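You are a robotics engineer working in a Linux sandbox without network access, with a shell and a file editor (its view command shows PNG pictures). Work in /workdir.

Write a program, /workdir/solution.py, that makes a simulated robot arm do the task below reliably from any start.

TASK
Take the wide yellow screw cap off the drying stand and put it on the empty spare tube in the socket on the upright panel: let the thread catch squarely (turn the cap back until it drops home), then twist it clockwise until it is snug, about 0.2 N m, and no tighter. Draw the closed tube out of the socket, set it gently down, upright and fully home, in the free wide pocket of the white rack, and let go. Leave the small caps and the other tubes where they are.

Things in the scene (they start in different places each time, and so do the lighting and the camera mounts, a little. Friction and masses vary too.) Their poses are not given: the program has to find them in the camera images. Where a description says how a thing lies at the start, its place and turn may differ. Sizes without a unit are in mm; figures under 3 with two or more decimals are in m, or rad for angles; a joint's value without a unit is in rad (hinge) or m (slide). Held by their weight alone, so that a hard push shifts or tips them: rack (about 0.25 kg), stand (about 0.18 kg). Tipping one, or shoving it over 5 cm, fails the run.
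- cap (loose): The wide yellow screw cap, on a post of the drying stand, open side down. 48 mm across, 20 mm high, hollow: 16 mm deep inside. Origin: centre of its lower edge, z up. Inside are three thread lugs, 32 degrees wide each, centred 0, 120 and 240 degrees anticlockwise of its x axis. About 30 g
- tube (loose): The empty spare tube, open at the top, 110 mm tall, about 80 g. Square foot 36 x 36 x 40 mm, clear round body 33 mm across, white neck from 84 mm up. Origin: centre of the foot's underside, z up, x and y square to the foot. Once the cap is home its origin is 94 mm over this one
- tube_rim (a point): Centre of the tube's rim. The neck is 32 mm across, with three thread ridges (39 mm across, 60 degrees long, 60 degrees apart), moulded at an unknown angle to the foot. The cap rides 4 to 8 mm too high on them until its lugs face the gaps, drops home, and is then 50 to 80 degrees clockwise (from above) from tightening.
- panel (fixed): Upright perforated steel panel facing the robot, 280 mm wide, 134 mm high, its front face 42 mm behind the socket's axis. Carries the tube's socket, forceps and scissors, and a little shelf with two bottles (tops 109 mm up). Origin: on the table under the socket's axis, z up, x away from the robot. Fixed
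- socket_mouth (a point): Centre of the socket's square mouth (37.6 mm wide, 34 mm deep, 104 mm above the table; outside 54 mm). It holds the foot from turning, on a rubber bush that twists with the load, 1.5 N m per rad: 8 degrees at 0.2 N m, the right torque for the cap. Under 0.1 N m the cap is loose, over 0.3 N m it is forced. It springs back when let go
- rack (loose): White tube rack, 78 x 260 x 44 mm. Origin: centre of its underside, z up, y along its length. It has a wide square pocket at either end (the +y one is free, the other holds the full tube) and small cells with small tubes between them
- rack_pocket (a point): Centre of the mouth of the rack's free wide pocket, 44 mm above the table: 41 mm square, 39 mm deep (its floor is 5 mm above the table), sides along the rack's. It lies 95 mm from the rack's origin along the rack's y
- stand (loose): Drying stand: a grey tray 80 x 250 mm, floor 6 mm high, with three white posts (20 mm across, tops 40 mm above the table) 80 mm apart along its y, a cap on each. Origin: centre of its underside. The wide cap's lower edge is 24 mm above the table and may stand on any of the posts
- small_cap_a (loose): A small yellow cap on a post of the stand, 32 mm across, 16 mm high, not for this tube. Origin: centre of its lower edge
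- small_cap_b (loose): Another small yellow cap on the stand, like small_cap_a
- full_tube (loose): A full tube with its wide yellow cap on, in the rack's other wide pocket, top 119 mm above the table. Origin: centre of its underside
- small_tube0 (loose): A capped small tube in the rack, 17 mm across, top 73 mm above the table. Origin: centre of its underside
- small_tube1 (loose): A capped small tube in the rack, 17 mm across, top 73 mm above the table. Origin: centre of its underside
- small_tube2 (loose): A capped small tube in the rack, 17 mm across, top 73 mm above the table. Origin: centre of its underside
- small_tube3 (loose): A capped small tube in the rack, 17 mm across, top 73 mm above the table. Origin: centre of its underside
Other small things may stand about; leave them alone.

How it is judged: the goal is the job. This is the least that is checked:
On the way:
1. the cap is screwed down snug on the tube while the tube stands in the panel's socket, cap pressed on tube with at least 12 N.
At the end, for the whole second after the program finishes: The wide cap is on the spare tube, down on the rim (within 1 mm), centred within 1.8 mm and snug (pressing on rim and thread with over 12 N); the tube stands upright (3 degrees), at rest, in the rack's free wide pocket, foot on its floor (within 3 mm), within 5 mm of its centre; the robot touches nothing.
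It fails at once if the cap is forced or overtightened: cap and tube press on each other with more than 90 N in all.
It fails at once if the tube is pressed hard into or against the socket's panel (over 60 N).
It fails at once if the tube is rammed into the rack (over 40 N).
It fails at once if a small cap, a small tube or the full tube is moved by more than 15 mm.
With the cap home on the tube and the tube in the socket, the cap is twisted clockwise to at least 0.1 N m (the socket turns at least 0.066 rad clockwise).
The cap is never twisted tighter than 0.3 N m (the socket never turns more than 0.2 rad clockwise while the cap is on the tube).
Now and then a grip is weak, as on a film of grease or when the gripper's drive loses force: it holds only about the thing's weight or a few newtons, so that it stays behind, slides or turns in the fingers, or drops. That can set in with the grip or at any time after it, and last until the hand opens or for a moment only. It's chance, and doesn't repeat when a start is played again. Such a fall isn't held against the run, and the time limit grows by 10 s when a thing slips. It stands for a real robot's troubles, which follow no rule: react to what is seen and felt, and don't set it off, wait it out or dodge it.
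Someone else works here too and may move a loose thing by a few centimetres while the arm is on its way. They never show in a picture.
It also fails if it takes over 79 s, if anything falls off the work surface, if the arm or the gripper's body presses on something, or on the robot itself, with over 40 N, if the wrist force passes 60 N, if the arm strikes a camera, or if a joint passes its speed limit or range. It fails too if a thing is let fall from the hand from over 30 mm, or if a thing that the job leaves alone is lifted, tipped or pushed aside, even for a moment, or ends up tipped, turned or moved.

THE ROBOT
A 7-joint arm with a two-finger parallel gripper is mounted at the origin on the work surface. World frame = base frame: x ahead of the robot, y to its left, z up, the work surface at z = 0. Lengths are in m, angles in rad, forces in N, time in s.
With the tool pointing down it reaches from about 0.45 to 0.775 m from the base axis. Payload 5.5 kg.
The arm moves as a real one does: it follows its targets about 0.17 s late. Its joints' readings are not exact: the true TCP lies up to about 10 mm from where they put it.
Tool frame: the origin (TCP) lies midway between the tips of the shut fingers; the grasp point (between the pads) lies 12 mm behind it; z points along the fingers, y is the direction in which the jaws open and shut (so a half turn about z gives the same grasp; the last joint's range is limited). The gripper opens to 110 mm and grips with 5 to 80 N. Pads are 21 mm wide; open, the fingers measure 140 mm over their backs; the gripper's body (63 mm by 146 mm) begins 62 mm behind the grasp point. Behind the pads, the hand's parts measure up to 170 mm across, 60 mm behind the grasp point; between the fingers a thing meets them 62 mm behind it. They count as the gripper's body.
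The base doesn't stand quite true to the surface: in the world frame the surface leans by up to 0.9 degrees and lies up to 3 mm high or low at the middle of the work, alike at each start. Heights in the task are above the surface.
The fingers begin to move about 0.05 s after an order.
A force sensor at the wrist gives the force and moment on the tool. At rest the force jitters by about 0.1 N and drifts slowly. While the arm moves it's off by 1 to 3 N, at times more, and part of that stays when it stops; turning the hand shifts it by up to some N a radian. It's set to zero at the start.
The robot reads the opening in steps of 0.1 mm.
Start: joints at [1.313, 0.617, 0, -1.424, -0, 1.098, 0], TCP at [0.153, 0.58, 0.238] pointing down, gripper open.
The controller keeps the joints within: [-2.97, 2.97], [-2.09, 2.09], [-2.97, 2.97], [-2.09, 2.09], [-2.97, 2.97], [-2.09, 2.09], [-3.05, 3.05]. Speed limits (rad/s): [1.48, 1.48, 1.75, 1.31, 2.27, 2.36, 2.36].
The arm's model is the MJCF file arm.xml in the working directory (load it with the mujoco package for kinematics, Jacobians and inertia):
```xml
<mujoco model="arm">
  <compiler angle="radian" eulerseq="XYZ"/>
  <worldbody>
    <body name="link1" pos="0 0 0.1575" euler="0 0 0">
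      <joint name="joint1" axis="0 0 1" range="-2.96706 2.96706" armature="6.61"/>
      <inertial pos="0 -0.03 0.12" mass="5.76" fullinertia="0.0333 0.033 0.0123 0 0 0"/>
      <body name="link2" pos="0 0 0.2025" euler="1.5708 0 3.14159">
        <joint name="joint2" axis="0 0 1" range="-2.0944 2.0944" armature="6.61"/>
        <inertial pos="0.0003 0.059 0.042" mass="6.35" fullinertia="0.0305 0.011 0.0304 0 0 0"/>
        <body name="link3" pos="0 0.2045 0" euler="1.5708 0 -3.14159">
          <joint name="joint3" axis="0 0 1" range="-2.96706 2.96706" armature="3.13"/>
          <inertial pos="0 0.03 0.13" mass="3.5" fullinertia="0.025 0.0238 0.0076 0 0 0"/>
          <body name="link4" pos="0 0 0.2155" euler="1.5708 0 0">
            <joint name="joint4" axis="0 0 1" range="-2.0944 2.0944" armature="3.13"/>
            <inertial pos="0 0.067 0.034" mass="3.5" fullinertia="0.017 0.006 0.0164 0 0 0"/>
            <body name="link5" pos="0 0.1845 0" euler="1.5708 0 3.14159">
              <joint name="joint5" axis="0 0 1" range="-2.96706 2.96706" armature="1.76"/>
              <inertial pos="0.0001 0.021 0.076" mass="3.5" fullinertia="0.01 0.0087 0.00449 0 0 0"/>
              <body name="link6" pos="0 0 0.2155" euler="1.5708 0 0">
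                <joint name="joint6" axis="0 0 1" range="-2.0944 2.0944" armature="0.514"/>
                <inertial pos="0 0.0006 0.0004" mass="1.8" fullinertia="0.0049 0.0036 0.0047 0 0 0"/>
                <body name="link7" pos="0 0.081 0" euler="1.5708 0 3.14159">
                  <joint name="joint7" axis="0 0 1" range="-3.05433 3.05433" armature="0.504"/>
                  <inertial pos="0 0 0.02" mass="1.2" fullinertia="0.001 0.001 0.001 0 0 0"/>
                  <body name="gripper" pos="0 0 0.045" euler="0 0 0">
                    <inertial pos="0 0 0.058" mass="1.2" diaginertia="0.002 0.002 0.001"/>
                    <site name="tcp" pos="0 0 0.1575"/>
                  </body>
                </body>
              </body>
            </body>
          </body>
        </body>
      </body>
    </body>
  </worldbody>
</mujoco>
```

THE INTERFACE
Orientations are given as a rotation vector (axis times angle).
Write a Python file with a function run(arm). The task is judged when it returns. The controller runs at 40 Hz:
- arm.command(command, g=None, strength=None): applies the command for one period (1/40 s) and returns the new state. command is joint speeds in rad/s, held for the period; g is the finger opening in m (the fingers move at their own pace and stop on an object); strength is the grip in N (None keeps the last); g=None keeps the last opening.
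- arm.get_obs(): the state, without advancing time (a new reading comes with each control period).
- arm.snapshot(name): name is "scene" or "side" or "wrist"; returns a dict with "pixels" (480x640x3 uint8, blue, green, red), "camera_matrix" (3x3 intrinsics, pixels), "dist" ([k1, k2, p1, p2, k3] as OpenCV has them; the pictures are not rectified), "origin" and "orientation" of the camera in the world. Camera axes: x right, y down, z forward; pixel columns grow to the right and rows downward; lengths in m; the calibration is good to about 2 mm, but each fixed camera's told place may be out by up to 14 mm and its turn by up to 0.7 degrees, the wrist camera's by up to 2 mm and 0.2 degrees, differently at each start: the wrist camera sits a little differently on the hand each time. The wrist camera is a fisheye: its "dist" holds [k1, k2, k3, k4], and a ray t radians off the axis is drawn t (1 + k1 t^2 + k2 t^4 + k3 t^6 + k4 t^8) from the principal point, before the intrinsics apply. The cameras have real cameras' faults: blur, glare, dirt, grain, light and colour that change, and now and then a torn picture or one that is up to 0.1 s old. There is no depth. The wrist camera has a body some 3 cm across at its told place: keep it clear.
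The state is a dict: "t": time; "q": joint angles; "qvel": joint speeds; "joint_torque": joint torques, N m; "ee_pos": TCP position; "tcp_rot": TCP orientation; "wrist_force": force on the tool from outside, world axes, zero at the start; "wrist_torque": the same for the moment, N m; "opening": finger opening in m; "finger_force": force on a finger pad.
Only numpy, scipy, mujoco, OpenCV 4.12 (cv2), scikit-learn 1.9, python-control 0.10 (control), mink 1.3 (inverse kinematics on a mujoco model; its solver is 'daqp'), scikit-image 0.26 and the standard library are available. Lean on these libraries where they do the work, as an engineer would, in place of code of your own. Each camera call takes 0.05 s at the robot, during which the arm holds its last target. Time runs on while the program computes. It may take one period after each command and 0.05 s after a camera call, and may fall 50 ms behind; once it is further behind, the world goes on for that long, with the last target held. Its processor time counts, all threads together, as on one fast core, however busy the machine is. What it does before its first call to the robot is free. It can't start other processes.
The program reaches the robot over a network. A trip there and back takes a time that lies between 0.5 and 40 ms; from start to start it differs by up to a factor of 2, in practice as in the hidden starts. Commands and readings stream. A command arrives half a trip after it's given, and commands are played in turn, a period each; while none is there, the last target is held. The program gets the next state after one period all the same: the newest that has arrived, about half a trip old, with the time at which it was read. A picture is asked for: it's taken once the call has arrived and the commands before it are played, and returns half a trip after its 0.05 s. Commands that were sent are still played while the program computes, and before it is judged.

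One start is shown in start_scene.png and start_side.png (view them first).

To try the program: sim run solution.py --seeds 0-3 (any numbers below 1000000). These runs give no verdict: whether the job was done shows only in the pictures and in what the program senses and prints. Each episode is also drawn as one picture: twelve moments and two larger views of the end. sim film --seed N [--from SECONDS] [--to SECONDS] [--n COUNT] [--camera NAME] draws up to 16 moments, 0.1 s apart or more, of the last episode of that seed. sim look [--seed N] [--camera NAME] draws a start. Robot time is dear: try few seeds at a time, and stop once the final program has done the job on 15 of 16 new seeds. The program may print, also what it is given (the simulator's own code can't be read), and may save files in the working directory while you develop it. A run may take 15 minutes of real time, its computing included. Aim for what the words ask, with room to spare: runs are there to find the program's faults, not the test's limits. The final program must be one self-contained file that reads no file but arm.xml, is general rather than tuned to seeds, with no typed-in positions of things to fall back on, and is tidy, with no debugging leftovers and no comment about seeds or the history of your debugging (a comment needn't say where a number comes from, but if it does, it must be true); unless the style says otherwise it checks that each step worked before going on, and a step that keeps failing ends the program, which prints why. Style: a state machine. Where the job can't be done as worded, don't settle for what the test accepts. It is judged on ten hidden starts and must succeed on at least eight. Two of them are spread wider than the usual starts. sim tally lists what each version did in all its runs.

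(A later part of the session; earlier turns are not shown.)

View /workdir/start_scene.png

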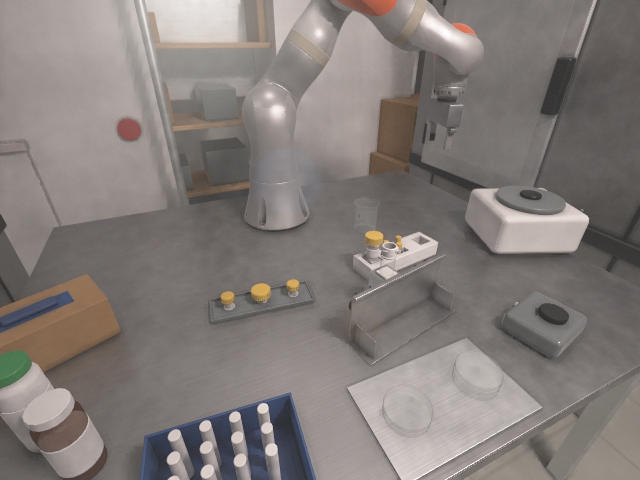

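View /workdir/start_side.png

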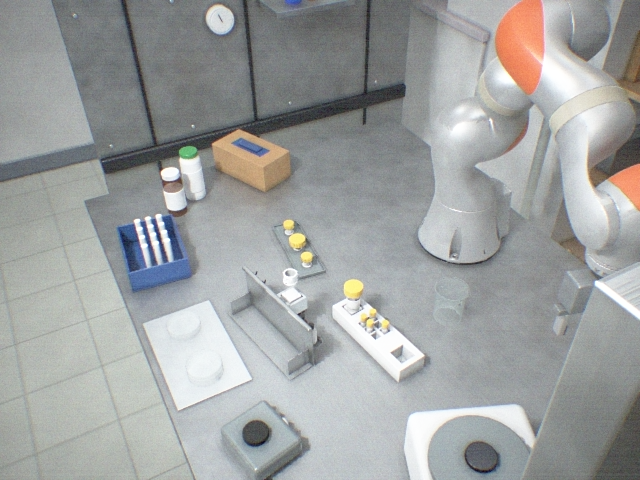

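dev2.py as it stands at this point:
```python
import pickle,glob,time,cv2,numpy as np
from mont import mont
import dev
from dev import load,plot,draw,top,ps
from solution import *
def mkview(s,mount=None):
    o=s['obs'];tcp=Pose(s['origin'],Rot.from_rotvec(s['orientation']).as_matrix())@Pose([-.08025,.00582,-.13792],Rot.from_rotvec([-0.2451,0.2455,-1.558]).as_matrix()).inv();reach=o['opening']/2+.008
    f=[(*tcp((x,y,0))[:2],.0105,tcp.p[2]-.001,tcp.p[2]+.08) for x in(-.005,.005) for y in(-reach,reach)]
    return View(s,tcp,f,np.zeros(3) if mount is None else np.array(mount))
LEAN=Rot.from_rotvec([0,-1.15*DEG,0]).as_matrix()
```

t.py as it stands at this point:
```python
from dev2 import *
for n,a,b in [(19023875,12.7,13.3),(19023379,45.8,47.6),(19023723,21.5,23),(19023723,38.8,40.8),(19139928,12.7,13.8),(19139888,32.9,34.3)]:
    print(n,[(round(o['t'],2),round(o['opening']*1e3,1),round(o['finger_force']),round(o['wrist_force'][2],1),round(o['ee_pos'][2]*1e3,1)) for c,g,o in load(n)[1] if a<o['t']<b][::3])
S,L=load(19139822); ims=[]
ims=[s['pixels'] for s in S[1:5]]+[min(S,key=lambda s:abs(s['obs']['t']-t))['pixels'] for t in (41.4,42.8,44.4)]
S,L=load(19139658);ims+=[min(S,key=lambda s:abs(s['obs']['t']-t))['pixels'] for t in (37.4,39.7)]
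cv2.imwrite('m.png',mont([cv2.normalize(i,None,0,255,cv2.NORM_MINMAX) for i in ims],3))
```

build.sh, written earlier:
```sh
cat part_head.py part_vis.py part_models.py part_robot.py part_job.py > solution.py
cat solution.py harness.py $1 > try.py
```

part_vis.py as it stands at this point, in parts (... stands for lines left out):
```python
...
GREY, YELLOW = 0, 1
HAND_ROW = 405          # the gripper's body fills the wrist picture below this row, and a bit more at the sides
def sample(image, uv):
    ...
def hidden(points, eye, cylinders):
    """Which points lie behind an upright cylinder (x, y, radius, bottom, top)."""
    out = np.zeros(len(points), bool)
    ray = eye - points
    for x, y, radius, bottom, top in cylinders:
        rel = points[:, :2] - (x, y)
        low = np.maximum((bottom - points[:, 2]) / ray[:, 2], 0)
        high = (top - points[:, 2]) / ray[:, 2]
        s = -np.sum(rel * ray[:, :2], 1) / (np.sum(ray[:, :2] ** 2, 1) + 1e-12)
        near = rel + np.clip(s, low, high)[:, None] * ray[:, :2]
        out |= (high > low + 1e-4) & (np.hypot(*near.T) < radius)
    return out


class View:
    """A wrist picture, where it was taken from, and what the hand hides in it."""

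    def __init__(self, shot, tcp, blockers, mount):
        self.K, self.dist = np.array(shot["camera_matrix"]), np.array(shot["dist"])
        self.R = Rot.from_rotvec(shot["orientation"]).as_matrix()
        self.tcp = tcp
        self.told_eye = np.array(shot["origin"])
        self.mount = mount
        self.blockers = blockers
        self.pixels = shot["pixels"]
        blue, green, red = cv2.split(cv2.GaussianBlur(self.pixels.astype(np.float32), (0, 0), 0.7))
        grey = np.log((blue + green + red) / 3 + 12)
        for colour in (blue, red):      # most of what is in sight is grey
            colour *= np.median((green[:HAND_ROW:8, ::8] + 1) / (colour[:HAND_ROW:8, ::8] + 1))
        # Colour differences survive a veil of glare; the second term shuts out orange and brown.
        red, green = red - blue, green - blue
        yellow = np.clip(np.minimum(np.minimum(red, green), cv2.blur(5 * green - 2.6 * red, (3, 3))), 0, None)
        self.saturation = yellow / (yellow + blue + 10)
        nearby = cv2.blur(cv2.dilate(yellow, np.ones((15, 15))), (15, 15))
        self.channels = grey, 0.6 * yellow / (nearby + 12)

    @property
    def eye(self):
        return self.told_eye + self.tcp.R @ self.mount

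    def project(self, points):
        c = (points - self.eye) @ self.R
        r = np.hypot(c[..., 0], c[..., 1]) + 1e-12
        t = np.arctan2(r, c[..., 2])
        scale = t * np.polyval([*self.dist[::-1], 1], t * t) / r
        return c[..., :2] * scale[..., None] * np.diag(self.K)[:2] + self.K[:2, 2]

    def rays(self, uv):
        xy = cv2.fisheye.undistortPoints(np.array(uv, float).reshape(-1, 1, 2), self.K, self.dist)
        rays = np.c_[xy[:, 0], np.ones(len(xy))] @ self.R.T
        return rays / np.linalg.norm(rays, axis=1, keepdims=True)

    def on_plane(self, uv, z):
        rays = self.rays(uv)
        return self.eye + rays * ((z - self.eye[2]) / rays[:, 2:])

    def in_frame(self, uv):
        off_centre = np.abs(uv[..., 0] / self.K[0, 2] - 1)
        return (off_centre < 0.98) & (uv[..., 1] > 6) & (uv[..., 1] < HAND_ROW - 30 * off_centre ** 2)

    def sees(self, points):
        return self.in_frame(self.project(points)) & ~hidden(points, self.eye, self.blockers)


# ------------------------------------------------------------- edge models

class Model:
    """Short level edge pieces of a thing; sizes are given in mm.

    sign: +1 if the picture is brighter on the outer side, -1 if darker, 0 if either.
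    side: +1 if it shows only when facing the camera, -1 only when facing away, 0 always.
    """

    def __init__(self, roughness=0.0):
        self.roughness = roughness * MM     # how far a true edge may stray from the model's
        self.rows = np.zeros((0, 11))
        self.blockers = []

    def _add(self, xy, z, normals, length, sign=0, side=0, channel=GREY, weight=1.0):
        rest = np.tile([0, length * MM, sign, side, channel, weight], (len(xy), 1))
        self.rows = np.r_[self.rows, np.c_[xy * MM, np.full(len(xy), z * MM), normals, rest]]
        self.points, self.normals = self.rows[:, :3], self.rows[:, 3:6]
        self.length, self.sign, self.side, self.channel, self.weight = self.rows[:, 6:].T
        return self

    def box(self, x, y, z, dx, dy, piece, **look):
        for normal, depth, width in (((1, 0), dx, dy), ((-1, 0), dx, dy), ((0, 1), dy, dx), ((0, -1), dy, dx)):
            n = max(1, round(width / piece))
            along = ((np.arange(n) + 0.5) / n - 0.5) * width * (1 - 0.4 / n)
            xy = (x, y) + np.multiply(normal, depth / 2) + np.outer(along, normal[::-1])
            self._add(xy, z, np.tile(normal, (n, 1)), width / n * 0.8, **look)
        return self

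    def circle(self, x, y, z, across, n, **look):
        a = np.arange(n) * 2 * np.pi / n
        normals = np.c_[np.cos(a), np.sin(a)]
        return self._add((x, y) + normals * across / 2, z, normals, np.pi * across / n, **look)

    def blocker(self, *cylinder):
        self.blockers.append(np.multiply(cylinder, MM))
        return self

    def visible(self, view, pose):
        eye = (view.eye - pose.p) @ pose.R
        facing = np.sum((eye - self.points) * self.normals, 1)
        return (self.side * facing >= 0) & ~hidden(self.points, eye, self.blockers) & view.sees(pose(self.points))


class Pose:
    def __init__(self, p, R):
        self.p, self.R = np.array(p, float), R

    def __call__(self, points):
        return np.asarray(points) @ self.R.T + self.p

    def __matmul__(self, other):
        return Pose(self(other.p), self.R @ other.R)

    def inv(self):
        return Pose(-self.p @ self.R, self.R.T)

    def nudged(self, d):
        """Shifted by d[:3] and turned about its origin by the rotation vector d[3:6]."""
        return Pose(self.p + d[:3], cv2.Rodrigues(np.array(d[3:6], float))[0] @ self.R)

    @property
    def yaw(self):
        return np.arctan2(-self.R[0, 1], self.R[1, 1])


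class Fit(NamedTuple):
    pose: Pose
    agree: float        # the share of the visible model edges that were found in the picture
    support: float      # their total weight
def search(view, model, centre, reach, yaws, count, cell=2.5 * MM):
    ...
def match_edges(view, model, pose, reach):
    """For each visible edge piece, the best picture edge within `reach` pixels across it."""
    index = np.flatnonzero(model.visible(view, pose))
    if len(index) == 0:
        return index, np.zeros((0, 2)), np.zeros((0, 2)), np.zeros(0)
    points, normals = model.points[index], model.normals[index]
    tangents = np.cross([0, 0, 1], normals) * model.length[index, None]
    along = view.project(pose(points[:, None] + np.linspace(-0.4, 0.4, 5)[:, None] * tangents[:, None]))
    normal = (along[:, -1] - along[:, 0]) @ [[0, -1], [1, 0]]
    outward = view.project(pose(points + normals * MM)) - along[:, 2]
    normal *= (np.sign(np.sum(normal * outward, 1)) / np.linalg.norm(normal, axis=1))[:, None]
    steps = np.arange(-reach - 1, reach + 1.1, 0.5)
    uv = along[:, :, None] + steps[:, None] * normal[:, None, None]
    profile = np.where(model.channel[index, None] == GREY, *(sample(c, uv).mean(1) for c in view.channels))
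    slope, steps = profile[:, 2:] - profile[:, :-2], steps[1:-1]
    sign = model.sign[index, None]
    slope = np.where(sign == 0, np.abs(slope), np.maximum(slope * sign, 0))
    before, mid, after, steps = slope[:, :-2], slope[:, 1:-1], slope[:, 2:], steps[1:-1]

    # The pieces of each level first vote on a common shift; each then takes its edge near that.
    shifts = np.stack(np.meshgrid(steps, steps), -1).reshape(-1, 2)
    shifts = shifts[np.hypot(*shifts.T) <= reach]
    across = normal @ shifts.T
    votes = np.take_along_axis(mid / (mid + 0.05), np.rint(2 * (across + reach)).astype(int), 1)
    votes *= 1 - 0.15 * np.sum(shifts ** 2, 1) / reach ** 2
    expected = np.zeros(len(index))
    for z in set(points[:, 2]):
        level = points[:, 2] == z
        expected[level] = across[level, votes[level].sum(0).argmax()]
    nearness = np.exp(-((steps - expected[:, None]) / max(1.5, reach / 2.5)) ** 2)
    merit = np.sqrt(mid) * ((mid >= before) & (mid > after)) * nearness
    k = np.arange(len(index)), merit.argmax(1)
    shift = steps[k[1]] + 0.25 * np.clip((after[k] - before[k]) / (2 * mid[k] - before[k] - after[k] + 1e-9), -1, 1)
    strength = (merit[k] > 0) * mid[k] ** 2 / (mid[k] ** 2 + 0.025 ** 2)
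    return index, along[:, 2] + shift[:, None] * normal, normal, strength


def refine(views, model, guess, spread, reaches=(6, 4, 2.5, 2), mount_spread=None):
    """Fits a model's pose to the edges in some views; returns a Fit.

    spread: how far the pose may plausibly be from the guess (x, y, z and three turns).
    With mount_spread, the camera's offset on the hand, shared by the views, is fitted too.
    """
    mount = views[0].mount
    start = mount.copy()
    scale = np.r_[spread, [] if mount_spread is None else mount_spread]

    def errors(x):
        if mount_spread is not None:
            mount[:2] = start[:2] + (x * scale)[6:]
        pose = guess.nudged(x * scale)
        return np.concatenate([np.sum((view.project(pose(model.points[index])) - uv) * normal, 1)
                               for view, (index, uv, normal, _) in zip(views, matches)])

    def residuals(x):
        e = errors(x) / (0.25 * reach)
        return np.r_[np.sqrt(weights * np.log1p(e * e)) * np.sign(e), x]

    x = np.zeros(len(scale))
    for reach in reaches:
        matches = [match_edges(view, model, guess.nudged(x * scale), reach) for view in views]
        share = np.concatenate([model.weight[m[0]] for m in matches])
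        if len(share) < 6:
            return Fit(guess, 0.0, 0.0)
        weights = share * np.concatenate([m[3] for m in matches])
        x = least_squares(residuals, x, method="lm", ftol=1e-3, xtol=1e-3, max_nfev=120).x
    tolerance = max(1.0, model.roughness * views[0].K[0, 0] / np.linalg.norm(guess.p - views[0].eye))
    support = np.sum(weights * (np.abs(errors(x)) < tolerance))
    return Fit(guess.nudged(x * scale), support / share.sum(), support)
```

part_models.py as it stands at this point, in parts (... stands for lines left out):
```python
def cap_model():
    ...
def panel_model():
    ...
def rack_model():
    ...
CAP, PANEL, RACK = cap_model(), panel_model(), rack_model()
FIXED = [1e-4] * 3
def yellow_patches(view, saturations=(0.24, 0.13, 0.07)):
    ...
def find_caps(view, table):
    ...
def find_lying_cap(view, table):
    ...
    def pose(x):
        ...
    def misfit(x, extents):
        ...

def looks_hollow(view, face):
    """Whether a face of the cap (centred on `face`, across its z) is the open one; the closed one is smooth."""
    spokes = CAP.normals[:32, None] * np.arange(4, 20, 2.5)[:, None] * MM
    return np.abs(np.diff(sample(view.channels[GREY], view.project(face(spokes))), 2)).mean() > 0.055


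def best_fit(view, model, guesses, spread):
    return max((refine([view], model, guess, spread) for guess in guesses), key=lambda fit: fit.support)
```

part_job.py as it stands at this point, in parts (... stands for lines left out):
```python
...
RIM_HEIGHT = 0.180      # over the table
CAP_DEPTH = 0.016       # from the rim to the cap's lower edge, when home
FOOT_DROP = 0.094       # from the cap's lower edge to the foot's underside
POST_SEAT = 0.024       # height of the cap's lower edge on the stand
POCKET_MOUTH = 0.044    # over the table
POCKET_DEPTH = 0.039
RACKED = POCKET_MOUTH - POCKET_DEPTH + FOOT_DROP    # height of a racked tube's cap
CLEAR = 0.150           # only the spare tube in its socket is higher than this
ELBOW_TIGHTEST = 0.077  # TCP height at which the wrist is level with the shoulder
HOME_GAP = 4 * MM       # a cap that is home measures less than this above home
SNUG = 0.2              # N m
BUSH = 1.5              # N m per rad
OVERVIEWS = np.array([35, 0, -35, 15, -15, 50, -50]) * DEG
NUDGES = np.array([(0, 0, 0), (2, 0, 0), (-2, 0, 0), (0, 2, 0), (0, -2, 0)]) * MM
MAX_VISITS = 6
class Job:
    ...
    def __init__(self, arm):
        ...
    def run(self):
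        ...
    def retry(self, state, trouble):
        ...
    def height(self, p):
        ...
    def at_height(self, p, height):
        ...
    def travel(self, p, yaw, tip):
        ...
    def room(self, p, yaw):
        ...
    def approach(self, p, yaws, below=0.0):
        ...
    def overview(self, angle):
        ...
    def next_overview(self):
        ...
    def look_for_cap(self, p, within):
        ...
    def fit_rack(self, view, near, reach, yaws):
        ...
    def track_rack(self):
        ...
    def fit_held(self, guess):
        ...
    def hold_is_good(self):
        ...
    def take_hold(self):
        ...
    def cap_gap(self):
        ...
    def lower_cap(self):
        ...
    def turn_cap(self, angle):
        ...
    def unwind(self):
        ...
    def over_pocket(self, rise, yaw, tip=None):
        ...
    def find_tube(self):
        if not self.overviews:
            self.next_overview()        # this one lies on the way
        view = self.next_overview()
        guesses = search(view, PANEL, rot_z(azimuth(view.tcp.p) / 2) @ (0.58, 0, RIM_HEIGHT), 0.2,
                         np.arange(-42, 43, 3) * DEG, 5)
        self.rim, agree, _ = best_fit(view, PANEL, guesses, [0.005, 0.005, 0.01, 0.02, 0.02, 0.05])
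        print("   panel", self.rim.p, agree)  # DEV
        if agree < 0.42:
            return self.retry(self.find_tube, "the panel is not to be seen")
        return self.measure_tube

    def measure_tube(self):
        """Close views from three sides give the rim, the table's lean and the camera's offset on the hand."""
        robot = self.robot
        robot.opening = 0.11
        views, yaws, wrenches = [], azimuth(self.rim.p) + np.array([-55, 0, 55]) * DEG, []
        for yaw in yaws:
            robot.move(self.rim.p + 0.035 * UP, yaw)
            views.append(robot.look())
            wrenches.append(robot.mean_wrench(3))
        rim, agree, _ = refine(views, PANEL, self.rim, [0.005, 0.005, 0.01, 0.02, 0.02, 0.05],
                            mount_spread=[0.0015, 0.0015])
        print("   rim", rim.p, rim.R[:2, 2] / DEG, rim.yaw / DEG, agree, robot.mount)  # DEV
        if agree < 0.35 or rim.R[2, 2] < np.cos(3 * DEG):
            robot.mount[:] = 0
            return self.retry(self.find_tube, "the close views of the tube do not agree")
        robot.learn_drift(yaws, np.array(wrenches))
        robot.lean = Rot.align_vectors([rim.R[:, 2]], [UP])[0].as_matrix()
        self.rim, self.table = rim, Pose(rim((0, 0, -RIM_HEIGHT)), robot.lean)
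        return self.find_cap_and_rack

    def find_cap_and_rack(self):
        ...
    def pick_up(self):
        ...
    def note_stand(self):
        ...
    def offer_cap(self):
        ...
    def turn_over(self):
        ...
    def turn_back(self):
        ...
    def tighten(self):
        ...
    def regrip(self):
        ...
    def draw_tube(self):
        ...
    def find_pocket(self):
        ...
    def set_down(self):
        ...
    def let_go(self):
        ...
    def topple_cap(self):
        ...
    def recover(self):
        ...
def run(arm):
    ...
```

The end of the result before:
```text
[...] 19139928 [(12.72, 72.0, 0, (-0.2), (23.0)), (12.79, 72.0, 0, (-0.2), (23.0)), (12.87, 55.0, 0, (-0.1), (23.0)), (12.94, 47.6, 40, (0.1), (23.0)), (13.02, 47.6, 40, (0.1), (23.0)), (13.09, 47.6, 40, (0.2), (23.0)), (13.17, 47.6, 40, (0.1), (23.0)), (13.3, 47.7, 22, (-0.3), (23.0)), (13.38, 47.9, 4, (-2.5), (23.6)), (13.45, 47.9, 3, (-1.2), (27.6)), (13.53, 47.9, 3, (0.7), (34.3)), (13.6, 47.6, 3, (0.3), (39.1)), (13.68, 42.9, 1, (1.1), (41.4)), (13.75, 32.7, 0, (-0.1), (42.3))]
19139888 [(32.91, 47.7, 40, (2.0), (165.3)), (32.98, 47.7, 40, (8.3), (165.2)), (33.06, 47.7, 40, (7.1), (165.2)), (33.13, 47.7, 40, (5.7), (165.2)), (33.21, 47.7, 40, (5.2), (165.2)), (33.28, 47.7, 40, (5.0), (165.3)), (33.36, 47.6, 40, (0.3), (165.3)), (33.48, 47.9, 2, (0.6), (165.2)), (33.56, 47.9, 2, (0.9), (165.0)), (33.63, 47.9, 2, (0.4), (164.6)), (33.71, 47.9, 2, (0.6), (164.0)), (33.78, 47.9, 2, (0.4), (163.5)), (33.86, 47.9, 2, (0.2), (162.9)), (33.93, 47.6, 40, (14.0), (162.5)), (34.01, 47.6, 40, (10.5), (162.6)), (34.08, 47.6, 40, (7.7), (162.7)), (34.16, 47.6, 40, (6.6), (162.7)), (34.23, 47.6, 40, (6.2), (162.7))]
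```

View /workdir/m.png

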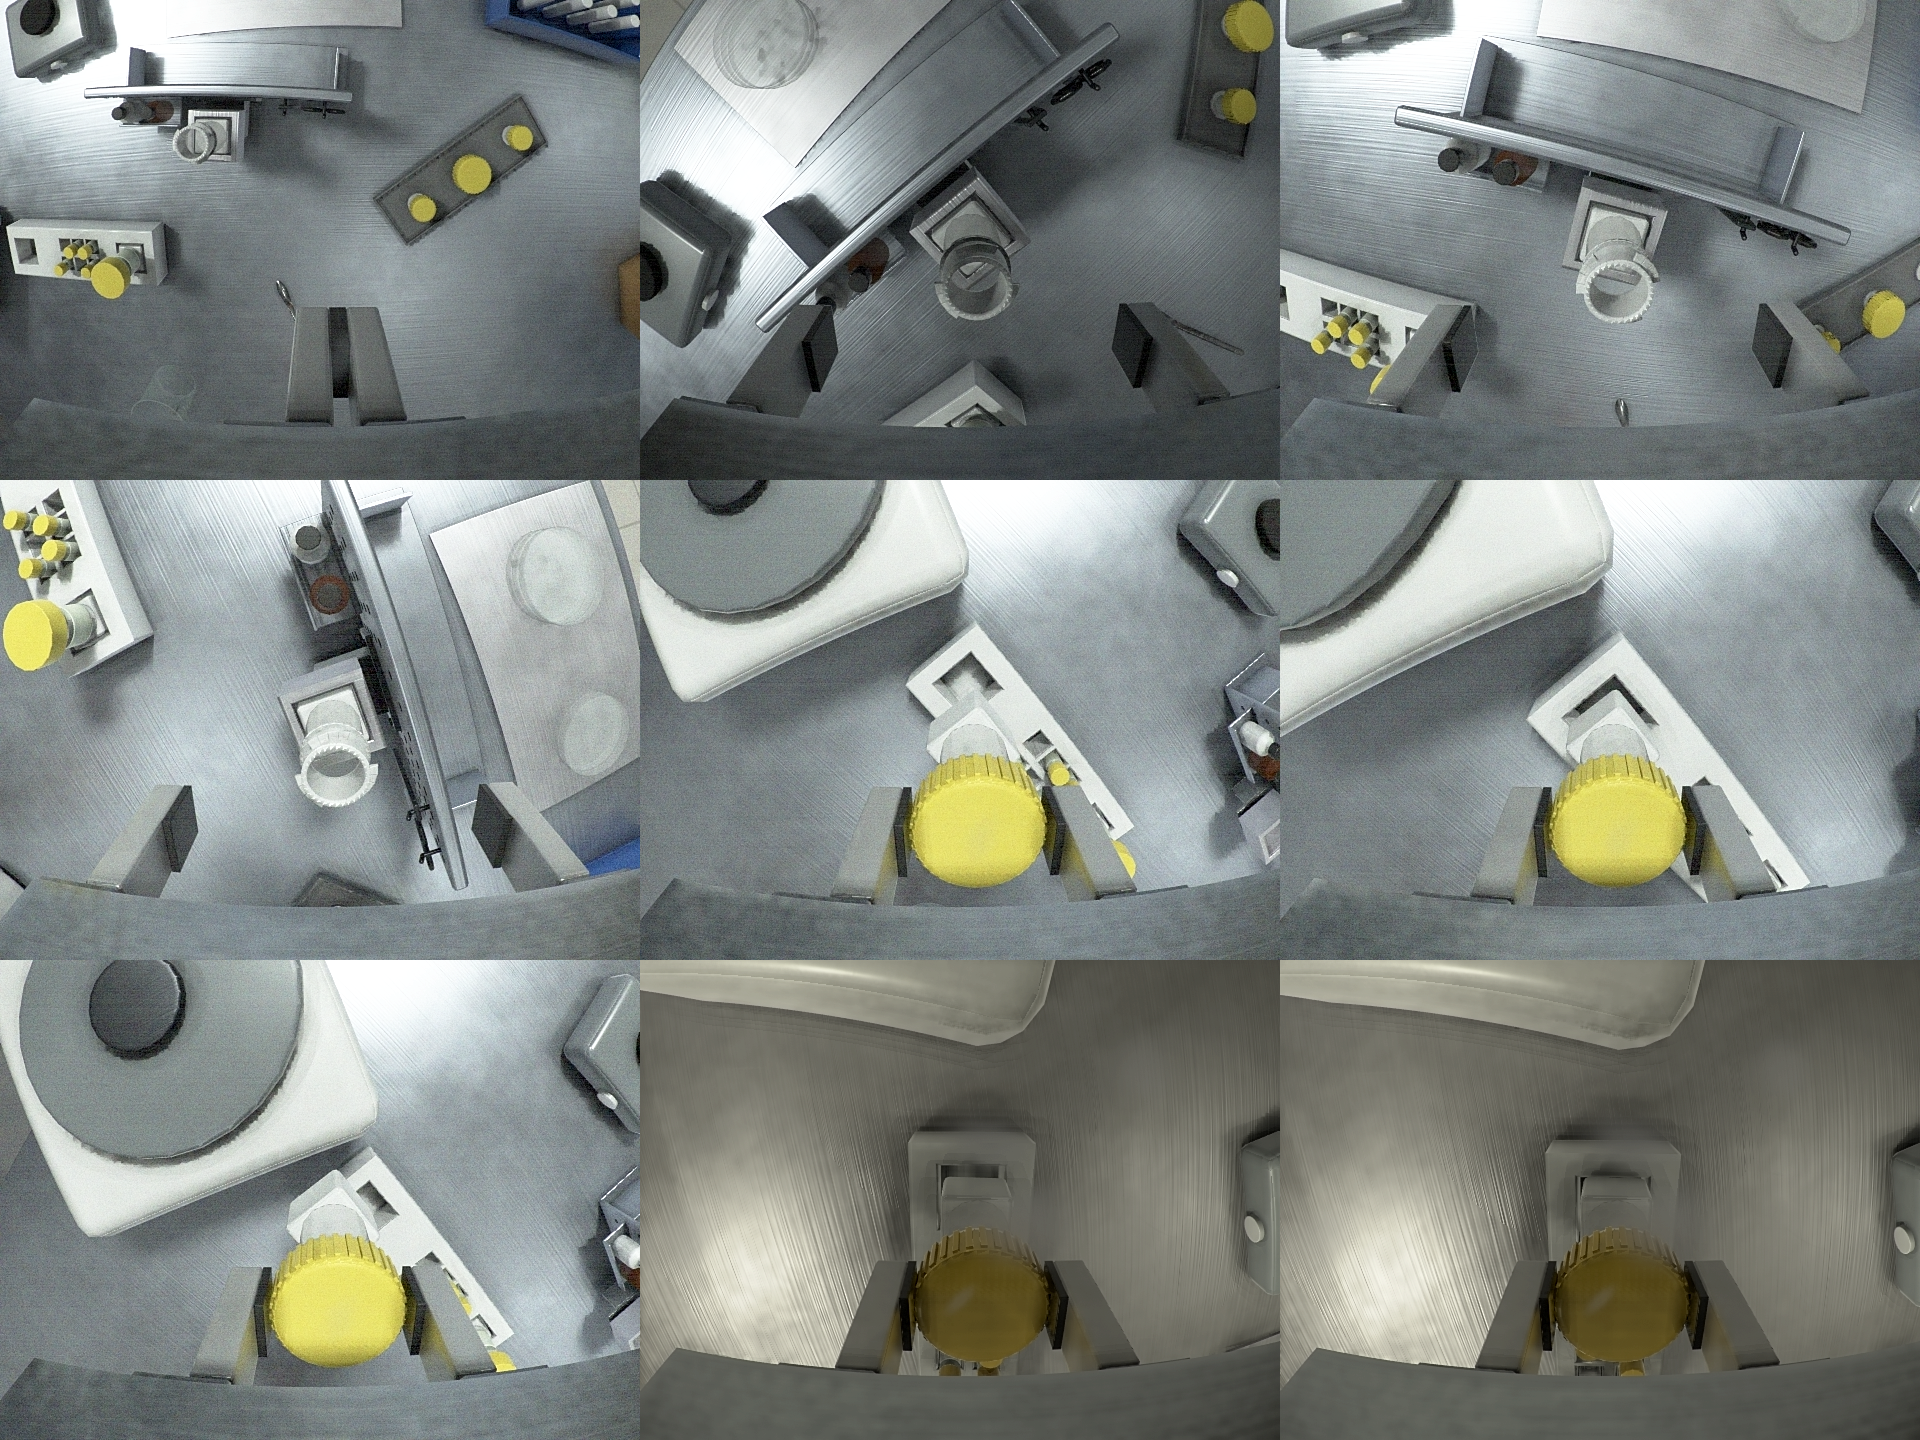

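```bash
cd /workdir; cat > t.py <<'E'
from dev2 import *
S,L=load(19139822);ims=[]
def fmt(f): return '%s a%.2f s%.1f'%(ps(f.pose),f.agree,f.support)
for i in (1,5,9):
    m=np.zeros(3); V=[mkview(s) for s in S[i:i+4]]
    for v in V: v.mount=m
    G=search(V[0],PANEL,rot_z(azimuth(V[0].tcp.p)/2)@(.58,0,.18),.2,np.arange(-42,43,3)*DEG,5)
    f=best_fit(V[0],PANEL,G,[.005,.005,.01,.02,.02,.05]); print('ov',fmt(f))
    g=refine(V[1:],PANEL,f.pose,[.005,.005,.01,.02,.02,.05],mount_spread=[.0015,.0015]); print('  ',fmt(g),m*1e3)
    if i!=5: ims+=[draw(v,PANEL,g.pose,75,3,[0,0,-.04]) for v in V]
for n,ts in ((19139822,(41.4,42.8)),(19139658,(36,37.4,39.7,40.4,41.5))):
  S,L=load(n)
  for t in ts:
    s=min(S,key=lambda s:abs(s['obs']['t']-t));v=mkview(s); x,y,z=v.tcp((0,0,.001)); v.blockers+=[(x,y,.026,z,z+.02),(x,y,.027,z-.094,z)]
    G=search(v,RACK,np.array([x,y,.045]),.08,np.arange(-24,25,2)*DEG,3)
    print(n,round(s['obs']['t'],1),v.tcp.p*1e3)
    F=[refine([v],RACK,Pose(g.p,LEAN@g.R),[.005,.005,.004,.002,.002,.05]) for g in G]
    for f in F: print('    ',fmt(f))
    if t in (42.8,36,37.4,41.5): ims.append(draw(v,RACK,max(F,key=lambda f:f.support).pose,75,3,[0,0,0]))
cv2.imwrite('m.png',mont(ims,4))
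E
python t.py
```

View /workdir/m.png

```text
ov [623.36 118.91 180.93] tilt [-1.77 -4.88] yaw -3.89 a0.87 s70.5
   [623.69 116.8  183.9 ] tilt [-1.45 -5.99] yaw -4.24 a0.54 s129.2 [0.68 0.35 0.  ]
ov [ 607.86 -280.75  155.09] tilt [ 0.16 -0.67] yaw 38.17 a0.47 s37.7
   [ 606.64 -279.79  156.16] tilt [-0.19 -0.92] yaw 38.05 a0.20 s46.9 [1.72 0.84 0.  ]
ov [624.87 121.44 194.1 ] tilt [-0.79  0.28] yaw -4.21 a0.71 s57.1
   [624.94 118.29 186.12] tilt [-0.72  0.99] yaw -4.04 a0.43 s103.7 [-0.21 -0.08  0.  ]
19139822 41.6 [471.49 458.05 246.66]
     [473.26 454.06  42.39] tilt [-1.15 -0.03] yaw -2.04 a0.97 s45.4
     [474.13 471.84  45.63] tilt [-1.15 -0.  ] yaw -2.04 a0.52 s28.0
     [473.25 454.04  42.26] tilt [-1.15  0.01] yaw -2.03 a0.97 s45.4
19139822 42.8 [472.5  455.31 151.52]
     [474.78 453.29  46.14] tilt [-1.15 -0.  ] yaw -2.44 a0.90 s17.8
     [485.96 510.54  39.77] tilt [-1.16  0.02] yaw -21.22 a0.43 s24.3
     [493.67 507.52  44.55] tilt [-1.15  0.  ] yaw -22.19 a0.40 s22.2
19139658 36.2 [495.86 430.23 246.72]
     [505.07 430.98  43.96] tilt [-1.15  0.05] yaw -8.31 a0.75 s24.4
     [506.4  439.97  43.5 ] tilt [-1.15  0.01] yaw -8.55 a0.43 s17.2
     [508.48 454.06  43.71] tilt [-1.15  0.01] yaw -8.58 a0.34 s18.1
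19139658 37.4 [499.69 429.31 155.12]
     [504.99 431.57  47.45] tilt [-1.15  0.01] yaw -6.24 a0.58 s13.1
     [506.39 449.3   48.82] tilt [-1.15 -0.  ] yaw 0.01 a0.20 s7.1
     [502.92 419.85  46.44] tilt [-1.15 -0.02] yaw -8.95 a0.47 s4.0
19139658 39.9 [500.2  432.37 138.7 ]
     [507.05 438.33  43.  ] tilt [-1.15 -0.01] yaw -3.71 a0.38 s10.6
     [503.66 425.58  45.02] tilt [-1.15 -0.03] yaw -8.53 a0.42 s4.4
     [491.85 438.21  45.56] tilt [-1.15 -0.01] yaw 4.70 a0.21 s5.3
19139658 40.6 [499.71 432.32 156.51]
     [504.32 430.97  43.39] tilt [-1.15  0.02] yaw -7.21 a0.52 s7.8
     [502.75 421.8   42.75] tilt [-1.15  0.08] yaw -8.03 a0.46 s4.2
     [498.88 432.09  44.9 ] tilt [-1.15 -0.02] yaw -11.24 a0.31 s4.8
19139658 41.3 [499.13 428.98 156.69]
     [504.75 431.04  46.81] tilt [-1.15  0.  ] yaw -8.27 a0.49 s12.0
     [505.28 448.77  45.87] tilt [-1.15 -0.01] yaw 0.24 a0.11 s4.0
     [502.45 417.36  42.51] tilt [-1.15  0.03] yaw -7.29 a0.59 s4.9
```

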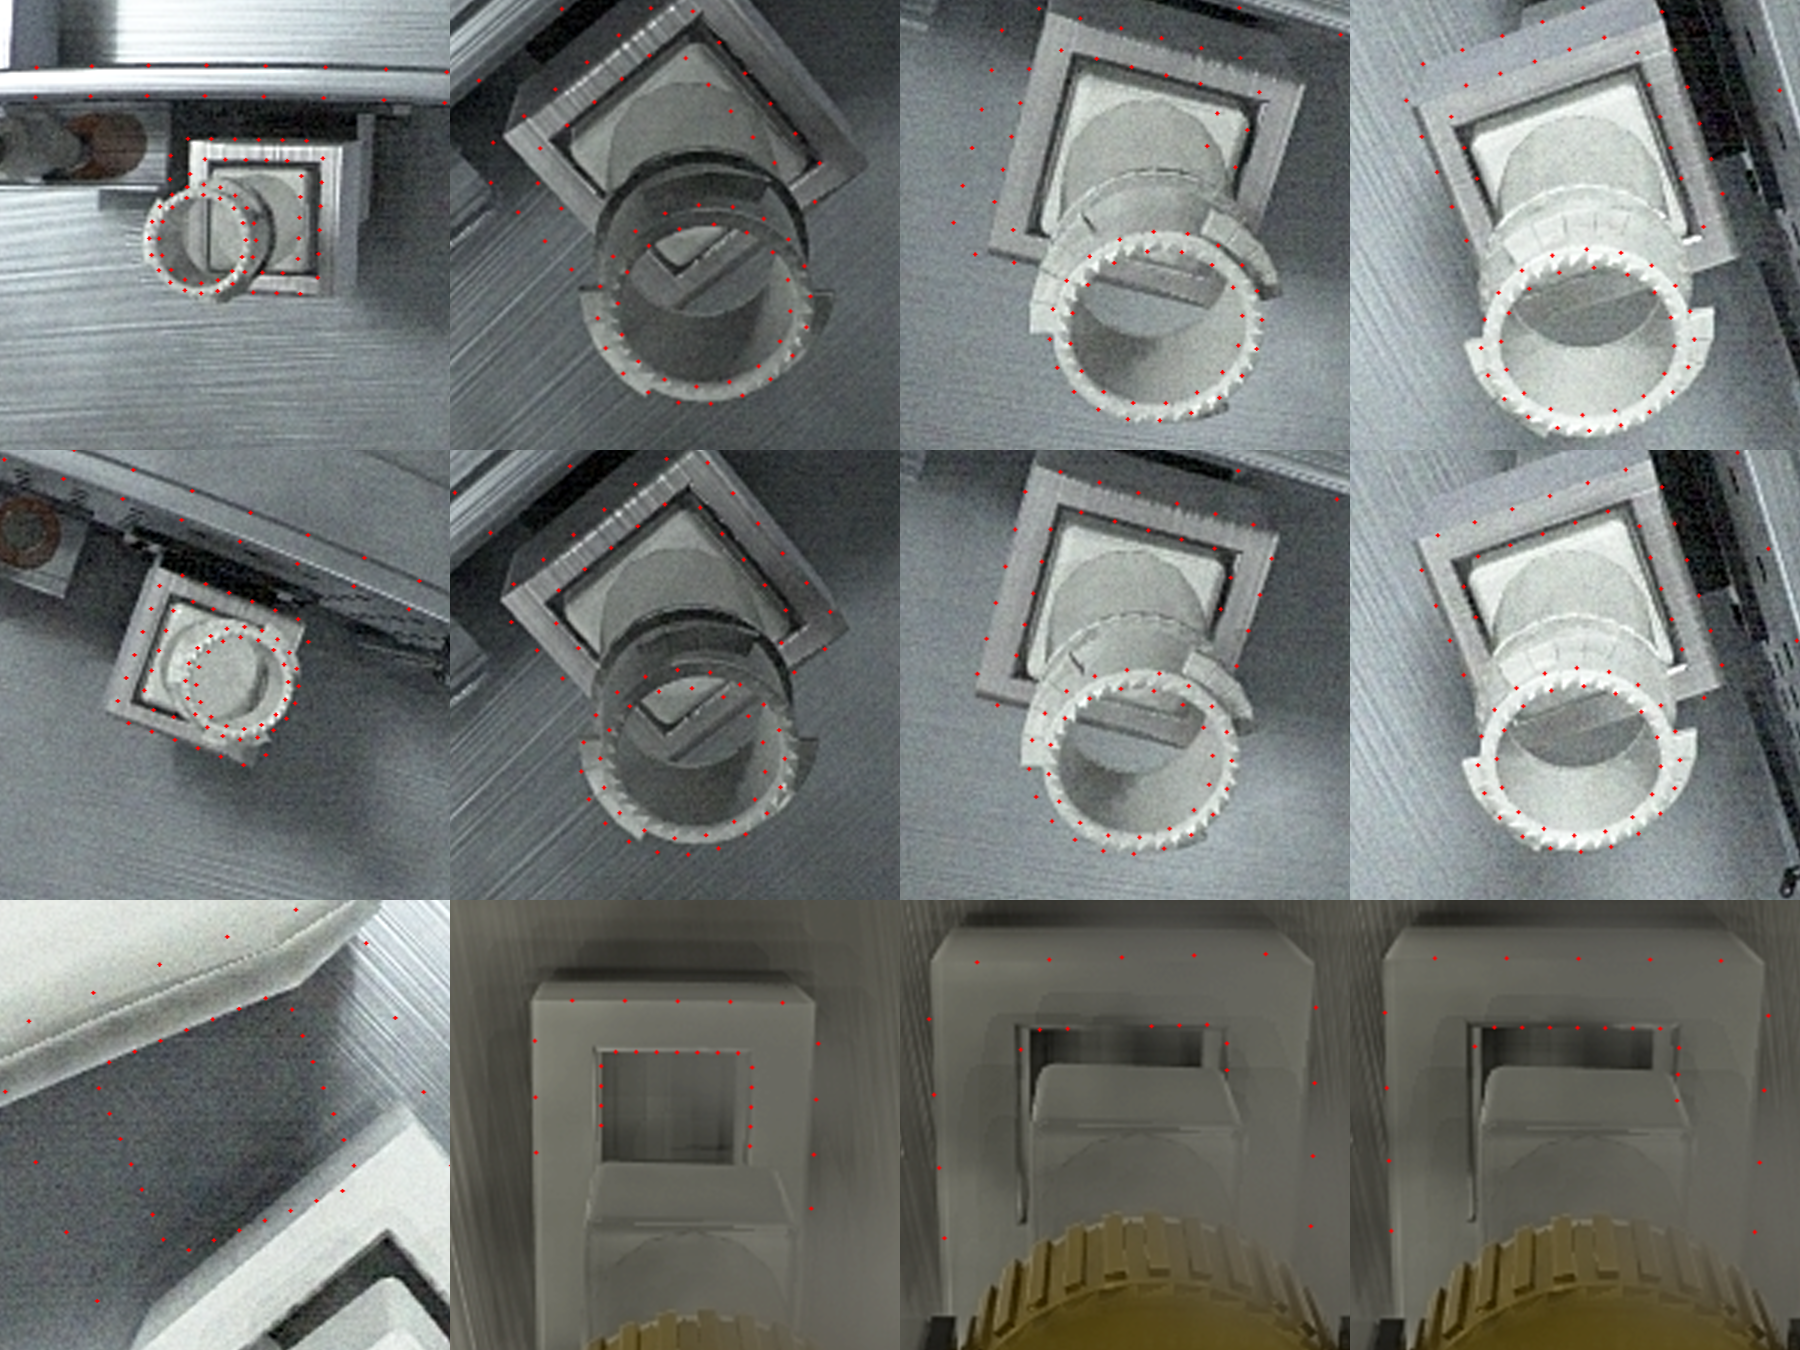

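```bash
cd /workdir; python - <<'E'
def sub(s,a,b,n=1):
    assert s.count(a)>=1,a
    return s.replace(a,b)
s=open('part_vis.py').read()
s=sub(s,"""        self.channels = grey, 0.6 * yellow / (nearby + 12)
""","""        self.channels = grey, 0.6 * yellow / (nearby + 12)
        self.faintest_edge = max(0.02, 3 * np.median(np.abs(np.diff(grey[:HAND_ROW:4]))))   # more, if grainy
""")
s=sub(s,"mid[k] ** 2 + 0.025 ** 2","mid[k] ** 2 + view.faintest_edge ** 2")
s=sub(s,"mid / (mid + 0.05)","mid / (mid + 2 * view.faintest_edge)")
s=sub(s,"    support: float      # their total weight","    merit: float        # the weight of those edges, less a penalty for the ones that are missing")
s=sub(s,"support / share.sum(), support)","support / share.sum(), support - 0.5 * (share.sum() - support))")
s=sub(s,"Fit(guess, 0.0, 0.0)","Fit(guess, 0.0, -np.inf)")
open('part_vis.py','w').write(s)
s=open('part_models.py').read()
s=sub(s,"fit.support","fit.merit")
s=sub(s,"def best_fit(view, model, guesses, spread):\n    return max((refine([view], model, guess, spread) for guess in guesses)","def best_fit(view, model, guesses, spread):\n    return max((refine([view], model, guess, spread) for guess in guesses)")
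s+='''def find_panel(view):
    """The best few fits of the panel, taken as upright, in a view from high up."""
    guesses = search(view, PANEL, rot_z(azimuth(view.tcp.p) / 2) @ (0.58, 0, RIM_HEIGHT), 0.2,
                     np.arange(-42, 43, 3) * DEG, 5)
    return best_fit(view, PANEL, guesses, [0.005, 0.005, 0.005, 0.004, 0.004, 0.05])


def measure_panel(views, rough):
    """The panel's pose from close views, along with the camera's offset on the hand, which they share.

    The socket's parallel edges invite near misses, so the fit is begun from several places.
    """
    mount, fits = views[0].mount, []
    guesses = search(views[1], PANEL, rough.p, 0.015, rough.yaw + np.arange(-3, 4) * DEG, 3, MM)
    guesses += [Pose(rough.p + rise * UP, rot_z(rough.yaw)) for rise in (-0.007, 0, 0.007)]
    for guess in guesses:
        mount[:] = 0
        upright = refine(views, PANEL, guess, [0.005, 0.005, 0.005, 0.002, 0.002, 0.03], (8, 5)).pose
        fit = refine(views, PANEL, upright, [0.003, 0.003, 0.003, 0.01, 0.01, 0.02], (4, 3, 2, 2), [0.0015] * 2)
        fits.append((fit, mount.copy()))
    fit, mount[:] = max(fits, key=lambda entry: entry[0].merit)
    measure_panel.fits = fits  # DEV
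    return fit


'''
s=s.replace('"""The best few fits of the panel, taken as upright, in a view from high up."""','"""The best fit of the panel, taken as about upright, in a view from high up."""')
open('part_models.py','w').write(s)
s=open('part_job.py').read()
a=s.index("        guesses = search(view, PANEL"); b=s.index('        print("   panel"')
s=s[:a]+"        self.rim, agree, _ = find_panel(view)\n"+s[b:]
a=s.index("        rim, agree, _ = refine(views, PANEL"); b=s.index('        print("   rim"')
s=s[:a]+"        rim, agree, _ = measure_panel(views, self.rim)\n"+s[b:]
open('part_job.py','w').write(s)
E
sh build.sh; cat > t.py <<'E'
from dev2 import *
import sys
from multiprocessing import Pool
cv2.setNumThreads(1)
def go(f):
    S,L=pickle.load(open(f,'rb'))
    if S[3]['obs']['ee_pos'][2]>.225 or abs(S[2]['obs']['ee_pos'][0]-S[3]['obs']['ee_pos'][0])>.002: return None
    m=np.zeros(3); V=[mkview(s) for s in S[1:5]]
    for v in V: v.mount=m
    t=time.process_time();o=find_panel(V[0]);t1=time.process_time(); g=measure_panel(V[1:],o.pose); t2=time.process_time()
    return round(g.pose.p[1],3),'%s n%.3f ov a%.2f d%s | %s a%.2f m%s t%.2f %.2f'%(f[3:-4],V[2].faintest_edge,o.agree,((o.pose.p-g.pose.p)*1e3).round(),ps(g.pose),g.agree,(m[:2]*1e3).round(1),t1-t,t2-t1)+str([int(k.merit) for k,_ in measure_panel.fits])
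R=[r for r in Pool(4).map(go,sorted(glob.glob('d/r*.pkl'))) if r]
for r in sorted(R): print(r[1])
E
OMP_NUM_THREADS=1 python t.py
```

```text
17535698 n0.020 ov a0.67 d[2. 1. 2.] | [545.41 -91.47 183.11] tilt [-1.51  0.06] yaw -9.85 a0.62 m[0.4 1.2] t0.12 0.34[97, 98, 97, 99, 100, 100]
19023723 n0.020 ov a0.68 d[1. 3. 3.] | [610.   -72.18 183.48] tilt [-1.05 -0.04] yaw 5.70 a0.67 m[-0.1 -0. ] t0.12 0.30[114, 117, 113, 113, 114, 112]
18417487 n0.020 ov a0.81 d[5. 4. 2.] | [538.22 -58.45 181.3 ] tilt [-1.08  0.17] yaw 1.17 a0.62 m[ 3.  -1.2] t0.12 0.34[102, 87, 102, 37, 31, 36]
18807881 n0.020 ov a0.81 d[5. 4. 2.] | [538.22 -58.45 181.27] tilt [-1.06  0.18] yaw 1.17 a0.63 m[ 3.  -1.2] t0.12 0.34[105, 91, 106, 35, 30, 34]
17323766 n0.020 ov a0.86 d[3. 3. 2.] | [534.3  -56.47 182.91] tilt [-1.29  0.26] yaw 11.32 a0.69 m[ 0.8 -0.9] t0.13 0.31[125, 128, 125, 125, 126, 112]
18397893 n0.020 ov a0.79 d[3. 1. 6.] | [580.91 -42.43 183.95] tilt [-1.01  0.12] yaw -7.87 a0.80 m[0.9 0.7] t0.12 0.28[166, 131, 166, 166, 166, 166]
17492427 n0.020 ov a0.77 d[3. 2. 3.] | [588.9  -40.76 183.49] tilt [-1.3  -0.04] yaw 7.52 a0.63 m[ 1.2 -0.1] t0.12 0.30[103, 103, 99, 101, 101, 100]
19139928 n0.022 ov a0.71 d[ 2.  2. -1.] | [608.31 -38.04 181.65] tilt [-0.95 -0.48] yaw 3.09 a0.63 m[0.3 0.4] t0.13 0.31[104, 104, 101, 69, 67, 64]
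17917414 n0.020 ov a0.69 d[2. 1. 5.] | [565.6  -36.82 183.21] tilt [-1.01  0.06] yaw -8.68 a0.64 m[0.3 0.7] t0.12 0.31[98, 84, 98, 103, 102, 109]
18289034 n0.020 ov a0.69 d[2. 1. 5.] | [565.61 -36.82 183.13] tilt [-1.04  0.06] yaw -8.68 a0.65 m[0.3 0.7] t0.12 0.30[102, 86, 94, 110, 109, 109]
17913254 n0.020 ov a0.80 d[5. 1. 3.] | [552.71 -30.37 183.54] tilt [-1.28  0.29] yaw -2.03 a0.73 m[2.7 0.2] t0.12 0.33[138, 139, 115, 139, 139, 136]
18397419 n0.020 ov a0.80 d[3. 1. 3.] | [562.29 -29.18 183.63] tilt [-1.04 -0.2 ] yaw 1.49 a0.72 m[1.4 0.4] t0.12 0.28[134, 136, 130, 133, 133, 132]
18807535 n0.020 ov a0.80 d[3. 1. 3.] | [562.29 -29.18 183.63] tilt [-1.04 -0.2 ] yaw 1.49 a0.72 m[1.4 0.4] t0.13 0.30[134, 136, 130, 133, 133, 132]
19023875 n0.020 ov a0.80 d[3. 1. 3.] | [562.29 -29.18 183.63] tilt [-1.04 -0.2 ] yaw 1.49 a0.72 m[1.4 0.4] t0.12 0.28[134, 136, 130, 133, 133, 132]
19023805 n0.020 ov a0.85 d[ 6. -1.  6.] | [502.97 -20.83 181.82] tilt [-0.8   0.19] yaw -3.00 a0.79 m[1.9 1.6] t0.12 0.35[157, 158, 149, 160, 162, 162]
17468843 n0.020 ov a0.78 d[3. 0. 3.] | [540.1  -16.61 183.22] tilt [-1.09  0.16] yaw -1.94 a0.58 m[1.4 0.9] t0.13 0.33[84, 85, 76, 84, 84, 85]
17533055 n0.020 ov a0.78 d[2. 3. 3.] | [629.65 -14.24 182.5 ] tilt [-1.41  0.2 ] yaw -7.05 a0.67 m[ 0.5 -1. ] t0.13 0.32[117, 115, 115, 119, 118, 113]
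17323772 n0.020 ov a0.70 d[2. 2. 5.] | [614.25  -9.65 184.15] tilt [-0.99 -0.08] yaw -10.05 a0.66 m[0.7 0.9] t0.13 0.32[116, 116, 104, 113, 116, 115]
17910008 n0.020 ov a0.83 d[2. 1. 3.] | [538.2   -7.61 182.61] tilt [-1.01 -0.21] yaw -2.59 a0.72 m[0.3 0.1] t0.13 0.29[135, 135, 136, 135, 134, 135]
18289077 n0.020 ov a0.83 d[2. 1. 3.] | [538.2   -7.61 182.61] tilt [-1.02 -0.21] yaw -2.59 a0.72 m[0.3 0.1] t0.13 0.28[134, 135, 134, 136, 134, 134]
17505258 n0.020 ov a0.77 d[3. 0. 5.] | [628.07   5.97 183.59] tilt [-1.29  0.22] yaw 7.49 a0.69 m[1.5 1.4] t0.13 0.33[120, 89, 118, 124, 92, 94]
18397632 n0.020 ov a0.79 d[3. 0. 4.] | [555.05   6.35 181.08] tilt [-0.88  0.14] yaw 4.57 a0.73 m[0.7 0.6] t0.13 0.28[138, 111, 140, 139, 138, 140]
18807363 n0.020 ov a0.79 d[3. 0. 4.] | [555.04   6.35 181.05] tilt [-0.91  0.13] yaw 4.57 a0.72 m[0.7 0.6] t0.13 0.29[138, 112, 139, 138, 139, 138]
19023379 n0.020 ov a0.79 d[3. 0. 4.] | [555.04   6.35 181.05] tilt [-0.91  0.13] yaw 4.57 a0.72 m[0.7 0.6] t0.13 0.28[138, 112, 139, 138, 139, 138]
17468602 n0.020 ov a0.81 d[5. 0. 4.] | [549.31   6.86 181.44] tilt [-1.04  0.19] yaw -3.96 a0.74 m[2.8 1. ] t0.13 0.33[114, 141, 143, 141, 142, 141]
17468610 n0.020 ov a0.74 d[2. 2. 3.] | [629.05   9.72 181.81] tilt [-0.95 -0.15] yaw -8.55 a0.67 m[2.  0.3] t0.13 0.32[121, 120, 121, 121, 121, 117]
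17323767 n0.020 ov a0.78 d[3. 1. 4.] | [562.72  14.54 183.58] tilt [-0.63  0.1 ] yaw 2.82 a0.77 m[1.8 0.3] t0.13 0.30[148, 151, 122, 152, 148, 149]
18397579 n0.020 ov a0.81 d[4. 1. 6.] | [621.26  17.44 182.67] tilt [-1.32  0.03] yaw -8.55 a0.71 m[2.  0.7] t0.12 0.35[126, 128, 133, 132, 132, 127]
19139658 n0.020 ov a0.75 d[ 4. -1.  3.] | [606.79  21.7  183.76] tilt [-1.35 -0.08] yaw 0.26 a0.64 m[2.8 2. ] t0.13 0.36[93, 105, 33, 105, 106, 105]
17468849 n0.020 ov a0.84 d[4. 0. 5.] | [529.92  25.64 182.82] tilt [-0.73  0.02] yaw -5.21 a0.76 m[ 1.6 -0.1] t0.13 0.34[149, 149, 151, 152, 152, 151]
17849738 n0.020 ov a0.79 d[3. 1. 6.] | [594.71  31.65 182.69] tilt [-0.97 -0.66] yaw -6.39 a0.68 m[1.7 0.2] t0.13 0.31[124, 122, 120, 119, 117, 118]
17849731 n0.020 ov a0.74 d[ 3. -1.  1.] | [625.01  38.   183.45] tilt [-1.15  0.45] yaw -4.45 a0.65 m[1.5 1.4] t0.12 0.30[110, 110, 110, 111, 109, 112]
19139888 n0.020 ov a0.84 d[4. 1. 3.] | [624.84  39.72 182.17] tilt [-0.75 -0.25] yaw -9.63 a0.71 m[ 2.5 -0.2] t0.13 0.31[131, 131, 134, 132, 133, 133]
18446942 n0.020 ov a0.85 d[3. 1. 5.] | [528.88  49.   181.43] tilt [-0.89 -0.21] yaw -1.86 a0.77 m[ 0.6 -0.9] t0.12 0.31[154, 154, 154, 155, 154, 152]
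18807509 n0.020 ov a0.85 d[3. 1. 5.] | [528.87  49.   181.41] tilt [-0.92 -0.22] yaw -1.83 a0.78 m[ 0.6 -0.9] t0.12 0.33[153, 152, 157, 152, 153, 152]
17323770 n0.020 ov a0.82 d[ 1. -1.  3.] | [566.59 106.83 181.22] tilt [-1.07  0.  ] yaw -8.26 a0.73 m[-0.1  0.8] t0.13 0.30[143, 142, 141, 142, 143, 143]
19139822 n0.036 ov a0.83 d[0. 0. 3.] | [623.59 116.82 182.53] tilt [-0.75 -0.1 ] yaw -4.39 a0.66 m[0.1 0.5] t0.13 0.31[110, 116, 109, 114, 113, 114]
```

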